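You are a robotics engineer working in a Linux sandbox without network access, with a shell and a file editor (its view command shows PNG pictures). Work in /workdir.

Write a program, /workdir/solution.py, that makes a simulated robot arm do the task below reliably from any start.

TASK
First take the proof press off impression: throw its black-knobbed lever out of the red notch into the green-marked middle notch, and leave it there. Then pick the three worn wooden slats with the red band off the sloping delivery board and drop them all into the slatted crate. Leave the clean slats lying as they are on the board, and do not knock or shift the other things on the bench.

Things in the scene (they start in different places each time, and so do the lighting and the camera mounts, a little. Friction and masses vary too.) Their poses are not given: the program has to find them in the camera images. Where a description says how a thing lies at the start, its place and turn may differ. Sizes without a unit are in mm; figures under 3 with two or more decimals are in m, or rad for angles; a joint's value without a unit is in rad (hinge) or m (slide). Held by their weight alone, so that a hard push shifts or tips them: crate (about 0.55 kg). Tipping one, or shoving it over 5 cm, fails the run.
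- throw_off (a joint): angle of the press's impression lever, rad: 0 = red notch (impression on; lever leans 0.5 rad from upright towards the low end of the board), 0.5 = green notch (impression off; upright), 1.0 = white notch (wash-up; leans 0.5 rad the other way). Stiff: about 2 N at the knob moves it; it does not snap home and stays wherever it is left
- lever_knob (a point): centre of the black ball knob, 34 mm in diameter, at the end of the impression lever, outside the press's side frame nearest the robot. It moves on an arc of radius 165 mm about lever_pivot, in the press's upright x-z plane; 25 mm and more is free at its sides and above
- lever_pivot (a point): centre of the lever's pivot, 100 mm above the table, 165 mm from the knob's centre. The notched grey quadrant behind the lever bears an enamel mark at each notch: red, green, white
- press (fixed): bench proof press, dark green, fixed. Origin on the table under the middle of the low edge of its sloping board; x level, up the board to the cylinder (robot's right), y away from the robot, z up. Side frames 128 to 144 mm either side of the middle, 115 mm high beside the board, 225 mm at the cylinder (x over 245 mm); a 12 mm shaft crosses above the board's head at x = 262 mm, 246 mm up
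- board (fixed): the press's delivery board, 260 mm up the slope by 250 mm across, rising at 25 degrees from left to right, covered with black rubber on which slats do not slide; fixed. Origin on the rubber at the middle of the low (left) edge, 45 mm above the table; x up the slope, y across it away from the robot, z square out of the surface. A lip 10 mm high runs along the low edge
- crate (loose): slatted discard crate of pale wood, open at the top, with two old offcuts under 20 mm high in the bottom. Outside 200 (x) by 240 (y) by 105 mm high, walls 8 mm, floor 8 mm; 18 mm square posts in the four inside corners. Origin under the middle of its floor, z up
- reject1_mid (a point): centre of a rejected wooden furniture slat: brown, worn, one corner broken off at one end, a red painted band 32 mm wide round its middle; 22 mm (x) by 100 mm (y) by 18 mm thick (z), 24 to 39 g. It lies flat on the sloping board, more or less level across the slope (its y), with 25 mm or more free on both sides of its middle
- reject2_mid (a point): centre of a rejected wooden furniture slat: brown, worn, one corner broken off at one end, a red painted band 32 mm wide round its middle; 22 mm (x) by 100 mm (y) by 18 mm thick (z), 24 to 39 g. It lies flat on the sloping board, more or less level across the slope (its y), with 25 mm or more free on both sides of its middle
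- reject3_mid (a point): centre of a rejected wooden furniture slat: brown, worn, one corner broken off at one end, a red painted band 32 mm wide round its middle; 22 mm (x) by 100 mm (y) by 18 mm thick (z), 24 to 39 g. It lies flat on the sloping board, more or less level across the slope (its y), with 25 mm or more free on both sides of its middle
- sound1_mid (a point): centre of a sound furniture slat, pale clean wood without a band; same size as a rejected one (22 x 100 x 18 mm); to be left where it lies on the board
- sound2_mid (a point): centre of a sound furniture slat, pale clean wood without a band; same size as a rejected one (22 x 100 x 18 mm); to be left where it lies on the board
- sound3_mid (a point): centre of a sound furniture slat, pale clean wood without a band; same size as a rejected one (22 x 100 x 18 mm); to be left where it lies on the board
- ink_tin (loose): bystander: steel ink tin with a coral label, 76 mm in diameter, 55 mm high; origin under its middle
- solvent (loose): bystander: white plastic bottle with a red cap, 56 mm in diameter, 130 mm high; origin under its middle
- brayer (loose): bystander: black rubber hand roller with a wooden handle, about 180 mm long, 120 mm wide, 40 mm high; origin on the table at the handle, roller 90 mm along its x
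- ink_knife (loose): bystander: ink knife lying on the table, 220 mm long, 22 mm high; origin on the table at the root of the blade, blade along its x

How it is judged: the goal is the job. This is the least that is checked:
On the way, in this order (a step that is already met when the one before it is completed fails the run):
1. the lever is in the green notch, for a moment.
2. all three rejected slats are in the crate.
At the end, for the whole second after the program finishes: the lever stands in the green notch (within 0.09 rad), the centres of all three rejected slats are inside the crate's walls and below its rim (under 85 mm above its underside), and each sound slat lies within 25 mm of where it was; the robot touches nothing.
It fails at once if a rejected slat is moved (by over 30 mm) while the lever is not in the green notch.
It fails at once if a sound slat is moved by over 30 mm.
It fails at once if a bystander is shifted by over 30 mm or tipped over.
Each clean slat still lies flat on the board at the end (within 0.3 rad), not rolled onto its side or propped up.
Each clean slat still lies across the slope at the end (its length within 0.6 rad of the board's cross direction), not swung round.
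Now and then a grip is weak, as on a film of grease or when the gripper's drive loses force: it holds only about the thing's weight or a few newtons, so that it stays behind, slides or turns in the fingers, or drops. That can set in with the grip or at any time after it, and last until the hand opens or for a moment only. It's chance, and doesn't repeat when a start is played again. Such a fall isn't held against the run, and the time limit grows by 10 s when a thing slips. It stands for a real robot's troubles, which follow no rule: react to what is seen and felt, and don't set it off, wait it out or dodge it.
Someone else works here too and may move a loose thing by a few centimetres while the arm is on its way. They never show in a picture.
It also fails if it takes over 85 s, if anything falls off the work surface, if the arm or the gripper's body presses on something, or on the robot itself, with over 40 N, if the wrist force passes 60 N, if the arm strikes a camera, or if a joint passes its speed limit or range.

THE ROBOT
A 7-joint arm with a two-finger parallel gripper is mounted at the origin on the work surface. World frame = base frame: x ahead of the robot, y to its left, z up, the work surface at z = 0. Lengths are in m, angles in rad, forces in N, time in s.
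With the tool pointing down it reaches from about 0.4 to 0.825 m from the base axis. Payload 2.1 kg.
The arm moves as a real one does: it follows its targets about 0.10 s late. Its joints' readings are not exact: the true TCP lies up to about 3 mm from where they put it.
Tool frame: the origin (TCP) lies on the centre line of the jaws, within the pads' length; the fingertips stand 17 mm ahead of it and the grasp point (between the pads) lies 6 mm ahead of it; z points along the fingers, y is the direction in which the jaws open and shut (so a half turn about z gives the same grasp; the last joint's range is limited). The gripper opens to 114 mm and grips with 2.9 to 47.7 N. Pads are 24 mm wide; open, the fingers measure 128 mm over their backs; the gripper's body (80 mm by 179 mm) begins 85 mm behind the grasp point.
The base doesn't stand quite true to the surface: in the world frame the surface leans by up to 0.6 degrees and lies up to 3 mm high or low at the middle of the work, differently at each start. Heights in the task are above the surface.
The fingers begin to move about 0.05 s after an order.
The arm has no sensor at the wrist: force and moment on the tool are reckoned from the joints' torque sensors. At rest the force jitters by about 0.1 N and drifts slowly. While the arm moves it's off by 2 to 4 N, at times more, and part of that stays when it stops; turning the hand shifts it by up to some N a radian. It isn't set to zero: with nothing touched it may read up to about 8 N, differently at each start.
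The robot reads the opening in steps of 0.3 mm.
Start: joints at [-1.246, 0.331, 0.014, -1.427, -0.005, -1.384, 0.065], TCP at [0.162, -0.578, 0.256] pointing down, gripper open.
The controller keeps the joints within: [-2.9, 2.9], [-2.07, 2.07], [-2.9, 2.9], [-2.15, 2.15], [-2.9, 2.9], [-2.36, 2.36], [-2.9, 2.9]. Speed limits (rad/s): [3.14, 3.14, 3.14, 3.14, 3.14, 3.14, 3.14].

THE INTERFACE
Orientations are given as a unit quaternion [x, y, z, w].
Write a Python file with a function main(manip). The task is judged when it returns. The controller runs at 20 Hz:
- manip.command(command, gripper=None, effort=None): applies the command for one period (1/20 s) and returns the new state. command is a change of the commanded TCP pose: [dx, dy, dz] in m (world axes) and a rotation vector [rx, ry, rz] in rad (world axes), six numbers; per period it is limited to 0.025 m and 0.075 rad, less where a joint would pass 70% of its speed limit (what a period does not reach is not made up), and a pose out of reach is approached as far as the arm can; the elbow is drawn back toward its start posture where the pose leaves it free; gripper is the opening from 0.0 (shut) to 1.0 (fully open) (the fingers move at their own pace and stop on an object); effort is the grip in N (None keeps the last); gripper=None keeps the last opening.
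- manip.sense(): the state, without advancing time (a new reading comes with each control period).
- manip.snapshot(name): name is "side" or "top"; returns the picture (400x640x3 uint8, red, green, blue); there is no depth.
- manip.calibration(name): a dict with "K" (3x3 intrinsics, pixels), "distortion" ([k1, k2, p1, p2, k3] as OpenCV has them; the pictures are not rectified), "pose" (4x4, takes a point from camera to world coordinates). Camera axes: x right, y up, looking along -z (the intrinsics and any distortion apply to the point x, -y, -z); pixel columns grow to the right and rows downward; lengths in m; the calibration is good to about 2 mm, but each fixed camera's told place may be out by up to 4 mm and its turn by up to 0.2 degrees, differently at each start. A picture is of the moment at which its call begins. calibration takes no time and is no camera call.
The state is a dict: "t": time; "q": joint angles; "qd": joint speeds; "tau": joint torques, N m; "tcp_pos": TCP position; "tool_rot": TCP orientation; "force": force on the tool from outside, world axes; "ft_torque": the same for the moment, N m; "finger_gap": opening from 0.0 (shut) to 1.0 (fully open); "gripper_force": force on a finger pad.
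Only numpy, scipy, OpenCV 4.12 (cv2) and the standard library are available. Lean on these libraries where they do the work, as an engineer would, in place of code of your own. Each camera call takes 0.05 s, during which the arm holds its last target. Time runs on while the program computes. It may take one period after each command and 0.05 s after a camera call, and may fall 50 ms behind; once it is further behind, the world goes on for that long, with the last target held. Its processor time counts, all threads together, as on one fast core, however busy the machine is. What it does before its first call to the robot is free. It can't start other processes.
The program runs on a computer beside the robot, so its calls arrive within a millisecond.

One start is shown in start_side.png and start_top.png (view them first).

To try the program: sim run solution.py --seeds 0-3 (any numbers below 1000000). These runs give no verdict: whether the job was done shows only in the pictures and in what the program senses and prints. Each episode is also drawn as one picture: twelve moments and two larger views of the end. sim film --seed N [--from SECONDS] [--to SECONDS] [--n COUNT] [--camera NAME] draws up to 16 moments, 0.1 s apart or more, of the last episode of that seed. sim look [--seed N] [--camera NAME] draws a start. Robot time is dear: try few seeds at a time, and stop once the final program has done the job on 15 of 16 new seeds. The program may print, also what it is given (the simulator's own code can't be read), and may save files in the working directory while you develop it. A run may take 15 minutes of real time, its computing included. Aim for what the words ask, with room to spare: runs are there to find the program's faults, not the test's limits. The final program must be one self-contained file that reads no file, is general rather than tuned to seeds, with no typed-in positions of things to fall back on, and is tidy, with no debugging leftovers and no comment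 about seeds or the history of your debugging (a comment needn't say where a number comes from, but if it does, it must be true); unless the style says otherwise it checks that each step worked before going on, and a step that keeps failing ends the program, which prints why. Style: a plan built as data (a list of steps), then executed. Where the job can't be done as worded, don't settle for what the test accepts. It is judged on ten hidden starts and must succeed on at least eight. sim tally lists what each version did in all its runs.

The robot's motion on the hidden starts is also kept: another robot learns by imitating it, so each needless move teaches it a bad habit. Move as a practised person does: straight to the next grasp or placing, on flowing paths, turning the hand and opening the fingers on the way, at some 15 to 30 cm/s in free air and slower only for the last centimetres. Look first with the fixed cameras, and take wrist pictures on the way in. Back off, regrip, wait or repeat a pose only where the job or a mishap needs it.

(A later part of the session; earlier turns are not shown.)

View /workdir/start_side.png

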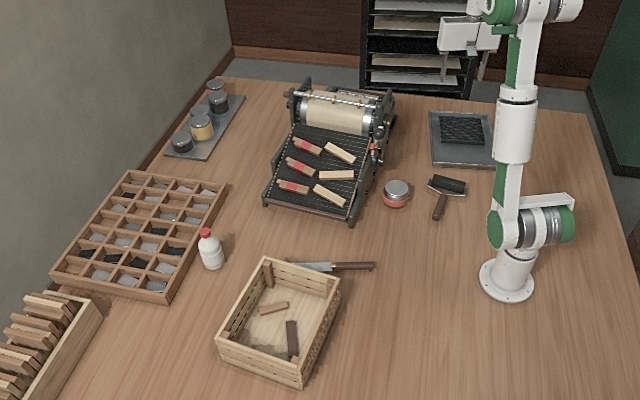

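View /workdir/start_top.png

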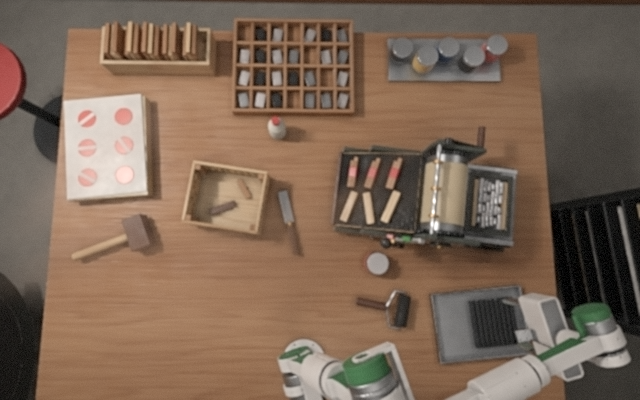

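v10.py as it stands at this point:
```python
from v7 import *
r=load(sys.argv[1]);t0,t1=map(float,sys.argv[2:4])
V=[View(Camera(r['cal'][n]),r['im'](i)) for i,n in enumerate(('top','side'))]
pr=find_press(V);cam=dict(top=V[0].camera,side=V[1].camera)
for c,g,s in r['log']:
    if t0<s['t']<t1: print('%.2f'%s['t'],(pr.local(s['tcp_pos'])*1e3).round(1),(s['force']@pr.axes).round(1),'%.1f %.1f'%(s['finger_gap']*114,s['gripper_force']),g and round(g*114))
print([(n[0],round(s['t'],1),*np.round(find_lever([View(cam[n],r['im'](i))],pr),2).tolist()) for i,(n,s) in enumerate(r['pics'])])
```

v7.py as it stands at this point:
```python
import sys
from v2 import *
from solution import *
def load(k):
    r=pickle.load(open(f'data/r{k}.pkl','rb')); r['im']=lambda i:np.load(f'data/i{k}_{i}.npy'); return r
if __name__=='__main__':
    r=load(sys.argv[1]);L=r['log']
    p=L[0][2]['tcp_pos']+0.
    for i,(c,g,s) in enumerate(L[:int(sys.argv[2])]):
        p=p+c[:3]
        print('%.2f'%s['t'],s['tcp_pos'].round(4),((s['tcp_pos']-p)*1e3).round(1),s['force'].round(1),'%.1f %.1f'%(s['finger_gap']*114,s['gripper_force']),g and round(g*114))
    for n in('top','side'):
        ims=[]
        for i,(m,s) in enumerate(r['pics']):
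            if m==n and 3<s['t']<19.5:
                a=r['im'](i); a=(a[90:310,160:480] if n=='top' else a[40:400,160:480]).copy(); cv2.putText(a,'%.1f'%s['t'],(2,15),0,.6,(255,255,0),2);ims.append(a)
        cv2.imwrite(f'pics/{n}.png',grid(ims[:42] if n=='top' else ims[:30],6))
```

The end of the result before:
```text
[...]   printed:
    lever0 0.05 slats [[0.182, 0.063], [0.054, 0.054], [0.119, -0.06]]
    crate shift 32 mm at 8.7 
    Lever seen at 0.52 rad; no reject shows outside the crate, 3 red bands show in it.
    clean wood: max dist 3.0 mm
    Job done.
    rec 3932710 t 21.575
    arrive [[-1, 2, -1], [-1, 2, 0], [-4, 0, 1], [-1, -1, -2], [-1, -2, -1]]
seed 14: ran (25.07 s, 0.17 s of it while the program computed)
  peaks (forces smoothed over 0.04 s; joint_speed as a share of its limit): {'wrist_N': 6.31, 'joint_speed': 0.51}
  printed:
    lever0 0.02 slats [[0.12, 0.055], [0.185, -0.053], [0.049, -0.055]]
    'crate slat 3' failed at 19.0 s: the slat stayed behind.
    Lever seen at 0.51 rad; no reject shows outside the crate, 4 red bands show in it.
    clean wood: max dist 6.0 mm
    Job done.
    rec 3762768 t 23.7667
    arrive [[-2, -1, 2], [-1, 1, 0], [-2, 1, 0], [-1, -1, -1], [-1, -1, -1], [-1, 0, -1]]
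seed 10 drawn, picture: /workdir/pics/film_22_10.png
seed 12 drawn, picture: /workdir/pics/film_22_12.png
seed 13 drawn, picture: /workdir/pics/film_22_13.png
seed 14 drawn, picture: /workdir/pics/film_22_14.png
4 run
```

```bash
cd /workdir; python3 v10.py 3628502 3.0 6.2; python3 v10.py 3762768 17 19.5;cat > v12.py <<'E'
from v7 import *
ims=[]
for k in sys.argv[1:]:
    r=load(k);n=len(r['pics'])
    ims+=[r['im'](n-2),r['im'](n-1)]
cv2.imwrite('pics/a.png',grid([up(i[40:400,140:540],2) for i in ims],2))
E
python3 v12.py 3628502 3762768
```

View /workdir/pics/a.png

```text
3.03 [ 138.3 -170.9  252.9] [-0.5  2.3 -0.9] 56.0 0.0 56
3.08 [ 138.5 -171.   251.7] [-1.5  2.6  0.7] 56.0 0.0 None
3.13 [ 138.1 -170.9  251.3] [-1.5  3.4  0.7] 56.0 0.0 None
3.18 [ 137.3 -171.1  250.9] [-0.9  2.2  0.4] 56.0 0.0 None
3.23 [ 136.7 -171.2  250.6] [-1.   1.4  0.2] 56.0 0.0 None
3.28 [ 136.2 -171.5  250.4] [-1.   0.6  0.6] 56.0 0.0 None
3.33 [ 135.9 -171.8  250.1] [-0.6  0.6  0.4] 56.0 0.0 None
3.38 [ 135.8 -172.   249.8] [-1.1  0.8 -0.1] 56.0 0.0 None
3.43 [ 135.7 -172.1  249.7] [-1.1  0.7  0.2] 56.0 0.0 None
3.48 [ 135.7 -171.9  249.9] [-1.2  0.5  0.1] 56.0 0.0 0.0
3.53 [ 135.6 -171.6  250.2] [-1.8 -0.1  0.2] 53.1 0.0 0.0
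3.58 [ 135.6 -171.3  250.4] [-2.2  0.1 -0.4] 47.7 0.0 0.0
3.63 [ 135.6 -171.1  250.6] [-2.4  0.4 -0.3] 41.4 0.0 0.0
3.68 [ 133.4 -171.   250.9] [-5.2  1.5  1. ] 34.7 1.6 0.0
3.73 [ 132.1 -171.   250.7] [-0.6  2.1 -5.7] 33.6 6.0 0.0
3.78 [ 132.2 -171.   250.6] [-3.2  1.1 -3.3] 33.6 6.0 0.0
3.83 [ 132.3 -171.   250.7] [-3.2  0.7 -4. ] 33.6 6.0 None
3.88 [ 132.7 -171.   250.9] [-4.3  1.4 -4. ] 33.6 6.0 None
3.93 [ 133.9 -171.   251.5] [-5.2 -0.7 -4.8] 33.6 6.0 None
3.98 [ 136.4 -171.   252.9] [-7.3 -1.5 -3.1] 33.6 6.0 None
4.03 [ 140.6 -171.   255.2] [-7.5 -0.  -2.8] 33.6 6.0 None
4.08 [ 145.8 -171.   257.9] [-8.5  0.7 -0.5] 33.6 6.0 None
4.13 [ 151.9 -171.1  260.8] [-7.   0.4  1.5] 33.6 6.0 None
4.18 [ 158.3 -171.1  263.5] [-9.1 -0.6  3.7] 33.6 6.0 None
4.23 [ 164.7 -171.1  265.8] [-9.9 -0.4  4.3] 33.6 6.0 None
4.28 [ 171.7 -170.9  267.4] [-8.1 -0.   3.1] 33.6 6.0 None
4.33 [ 178.7 -170.8  268.7] [-8.9 -0.2  3. ] 33.6 6.0 None
4.38 [ 185.8 -170.7  269.6] [-8.  -0.3  3.2] 33.6 6.0 None
4.43 [ 192.9 -170.6  270.2] [-6.1 -2.   3.2] 33.6 6.0 None
4.48 [ 199.8 -170.5  270.6] [-8.7 -0.2  0.7] 33.6 6.0 None
4.53 [ 206.  -170.5  270.7] [-6.5 -0.7  2.4] 33.6 6.0 None
4.58 [ 210.5 -170.5  270.8] [-5.4  0.3  1.3] 33.6 6.0 None
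4.63 [ 213.1 -170.6  270.8] [-6.   0.   0.7] 33.6 6.0 None
4.68 [ 214.  -170.6  270.7] [-7.3  0.3  1.5] 33.6 6.0 None
4.73 [ 214.4 -170.6  270.7] [-8.   0.5  1.1] 33.6 6.0 None
4.78 [ 214.7 -170.6  270.7] [-8.3  0.8  1.5] 33.6 6.0 None
4.83 [ 214.7 -170.6  270.7] [-7.8  0.7  1.5] 33.6 6.0 None
4.88 [ 214.7 -170.6  270.7] [-7.6  0.5  1.5] 33.6 6.0 None
4.93 [ 214.7 -170.6  270.7] [-7.4  0.5  1.6] 33.6 6.0 None
4.98 [ 214.7 -170.6  270.7] [-7.2  0.7  1.6] 33.6 6.0 None
5.03 [ 214.7 -170.6  270.7] [-6.7  0.5  1.5] 33.6 6.0 None
5.08 [ 214.7 -170.6  270.7] [-6.6  0.6  1.4] 33.6 6.0 56
5.13 [ 215.5 -170.5  270.5] [-4.1  0.9 -1. ] 36.8 0.0 56
5.18 [ 216.3 -170.2  270.3] [-4.1  0.3 -0.2] 41.9 0.0 56
5.23 [ 217.  -169.7  270.2] [-4.1  0.5 -0.2] 48.2 0.0 56
5.28 [ 217.3 -170.6  270.1] [-4.1  0.8 -0.1] 53.4 0.0 None
5.33 [ 217.5 -171.5  270.3] [-3.2  0.7 -2.2] 55.1 0.0 None
5.38 [ 217.8 -172.   271.6] [-1.7  1.1 -2.1] 55.7 0.0 None
5.43 [ 216.9 -169.5  274.1] [-2.4 -1.1 -1.2] 56.0 0.0 None
5.48 [ 216.  -165.7  278. ] [-2.2 -0.1 -1.5] 56.0 0.0 None
5.53 [ 215.4 -160.9  283. ] [-2.   1.  -2.1] 56.0 0.0 None
5.58 [ 214.8 -155.1  289.2] [-2.6 -0.3 -3.3] 56.0 0.0 42
5.63 [ 214.3 -147.5  296.1] [-3.2 -0.5 -2. ] 53.1 0.0 42
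5.68 [ 214.  -137.7  302.6] [-1.3 -0.4 -1.7] 47.7 0.0 42
5.73 [ 212.4 -126.4  306.8] [-1.4 -1.  -2.1] 43.9 0.0 42
5.78 [ 208.9 -114.2  308. ] [-0.1 -0.3  0.1] 42.8 0.0 42
5.83 [ 204.5 -101.8  306.5] [-0.7  0.9  1. ] 42.2 0.0 42
5.93 [190.6 -82.6 299.2] [-4.7  1.5 -0.8] 41.9 0.0 42
5.98 [187.5 -77.  296.4] [-2.3 -2.6  2.2] 41.9 0.0 42
6.03 [187.  -64.9 290.3] [-2.5  1.1  1.3] 41.9 0.0 42
6.08 [184.2 -53.4 282.7] [1.5 0.1 2.4] 41.9 0.0 42
6.13 [174.8 -40.7 274.1] [-0.5 -2.2  1.1] 41.9 0.0 42
6.18 [164.  -27.3 266.3] [-1.7  0.8  1.3] 41.9 0.0 42
[('t', 0.0, 0.01, 0.46), ('s', 0.1, 0.01, 0.64), ('s', 5.8, 0.24, 0.34), ('t', 7.4, -0.09, 0.47), ('s', 9.8, 0.52, 0.36), ('t', 12.8, 0.52, 0.3), ('s', 16.1, 0.24, 0.34), ('t', 19.1, 0.84, 0.24), ('s', 22.3, 0.24, 0.34), ('t', 24.3, -0.09, 0.42), ('s', 24.3, 0.26, 0.44), ('t', 24.4, -0.08, 0.38), ('t', 24.4, -0.09, 0.39), ('s', 24.5, 0.26, 0.42)]
17.02 [ 73.6  54.5 164. ] [-2.5  2.6  1.4] 41.9 0.0 42
17.07 [ 79.9  55.9 157.5] [-1.3  1.9  1.1] 41.9 0.0 42
17.12 [ 84.2  56.1 150.8] [-0.5  1.1  0.5] 41.9 0.0 42
17.17 [ 87.   55.9 145. ] [-1.1  2.7  1.6] 41.9 0.0 42
17.22 [ 89.   55.5 140.6] [-0.8  2.8  1.4] 41.9 0.0 42
17.27 [ 90.5  55.3 137.4] [-3.2  1.2  1.4] 41.9 0.0 42
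17.32 [ 91.8  55.3 134.7] [-1.3  1.1 -0.4] 41.9 0.0 42
17.37 [ 92.7  55.3 131.9] [-1.3  2.4  1.9] 41.9 0.0 42
17.42 [ 93.5  55.3 129. ] [-0.8  2.3  3.2] 41.9 0.0 42
17.47 [ 94.3  55.2 126.1] [-1.6  2.2  2.1] 41.9 0.0 42
17.52 [ 95.3  55.2 123.3] [-0.8  3.8  1.4] 41.9 0.0 42
17.57 [ 96.4  55.1 120.4] [0.1 3.  1.4] 41.9 0.0 42
17.62 [ 97.5  55.  117.8] [-1.5  1.8 -0.3] 41.9 0.0 42
17.67 [ 98.3  54.7 116.1] [-1.   1.6 -0.1] 41.9 0.0 None
17.72 [ 98.6  54.7 115.5] [-1.5  1.3  0.7] 41.9 0.0 0.0
17.77 [ 98.6  54.9 115.4] [-1.7  1.   0.7] 39.1 0.0 0.0
17.82 [ 98.5  55.  115.2] [-1.9  0.5  0.4] 33.6 0.0 0.0
17.87 [ 98.5  55.  115.1] [-1.2  0.4  0.3] 27.3 0.0 0.0
17.92 [ 98.5  55.  115. ] [-1.2  0.1  0.5] 21.8 20.0 0.0
17.97 [ 98.5  55.  114.9] [-1.4  0.1  1.4] 21.8 20.0 0.0
18.02 [ 98.5  55.  114.9] [-1.4  0.1  1.9] 21.8 20.0 None
18.07 [ 98.4  55.  114.9] [-0.8  0.3  1.8] 21.8 20.0 None
18.12 [ 97.9  54.4 114.8] [ 0.2  3.  -0.8] 22.1 15.0 None
18.17 [ 96.9  52.7 115.9] [ 0.3  2.5 -1.7] 22.1 2.9 None
18.22 [ 95.6  51.4 119.6] [ 0.5  1.7 -2.2] 22.1 2.0 None
18.27 [ 93.3  51.5 126. ] [ 1.3  1.7 -1.2] 21.8 1.8 None
18.32 [ 89.9  52.1 134.6] [ 0.6  2.1 -2.7] 9.8 0.0 None
18.37 [ 85.4  52.4 144.3] [ 0.4  2.1 -0.5] 3.4 0.0 None
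18.42 [ 80.2  52.8 153.4] [1.9 1.8 0.7] 1.1 0.0 None
18.47 [ 75.   53.2 160.6] [ 1.6  2.7 -1.4] 0.6 0.0 None
18.52 [ 69.9  53.8 165.2] [-1.3  1.7 -0.6] 0.6 0.0 42
18.57 [ 67.8  54.  167.6] [-0.1  4.  -1.9] 3.4 0.0 42
18.62 [ 67.8  53.3 169.5] [ 0.1  3.6 -2.5] 8.9 0.0 42
18.67 [ 67.8  52.9 172.2] [ 0.9  2.4 -1.7] 15.2 0.0 42
18.72 [ 68.   52.7 176.8] [-0.6  3.1 -1. ] 21.8 0.0 42
18.77 [ 67.5  52.9 182.8] [-0.2  0.8 -0.7] 28.4 0.0 42
18.82 [ 65.5  53.9 188.7] [-0.5  1.1 -1.2] 35.3 0.0 42
18.87 [ 63.4  54.7 193.2] [-0.   3.  -0.3] 39.6 0.0 42
18.92 [ 61.5  55.2 195.9] [ 0.3  2.3 -0.3] 41.1 0.0 42
19.02 [ 58.7  55.5 196.7] [ 0.5  1.2 -1.1] 41.9 0.0 42
19.07 [ 59.   55.4 196.8] [ 0.4  1.3 -1.1] 41.9 0.0 42
19.12 [ 59.6  56.3 196.8] [-0.1  2.  -0.8] 41.9 0.0 42
19.17 [ 60.1  56.8 195.2] [-0.4  2.5  0.7] 41.9 0.0 42
19.22 [ 60.9  56.5 191.4] [-1.3  2.5  1.6] 41.9 0.0 42
19.27 [ 62.8  55.9 185.2] [-2.4  3.6  2.8] 41.9 0.0 42
19.32 [ 65.5  54.8 176.8] [-1.4  2.9  1.6] 41.9 0.0 42
19.37 [ 68.9  53.9 167.6] [-2.5  2.4  1.4] 41.9 0.0 42
19.42 [ 72.7  52.9 158.6] [-0.   2.7  2.1] 41.9 0.0 42
19.47 [ 76.5  52.2 150.9] [-1.3  2.8 -0.1] 41.9 0.0 42
[('t', 0.0, 0.02, 0.57), ('s', 0.1, 0.01, 0.74), ('s', 5.1, 0.28, 0.38), ('t', 6.8, 0.51, 0.64), ('s', 8.8, 0.27, 0.59), ('t', 11.2, 0.51, 0.69), ('s', 13.9, 1.04, 0.31), ('t', 16.5, 0.51, 0.64), ('s', 18.9, 0.48, 0.58), ('s', 21.5, 0.49, 0.64), ('t', 23.5, 0.51, 0.69), ('s', 23.6, 0.27, 0.37), ('t', 23.6, 0.51, 0.71), ('t', 23.7, 0.51, 0.69), ('s', 23.7, 0.27, 0.38)]
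```

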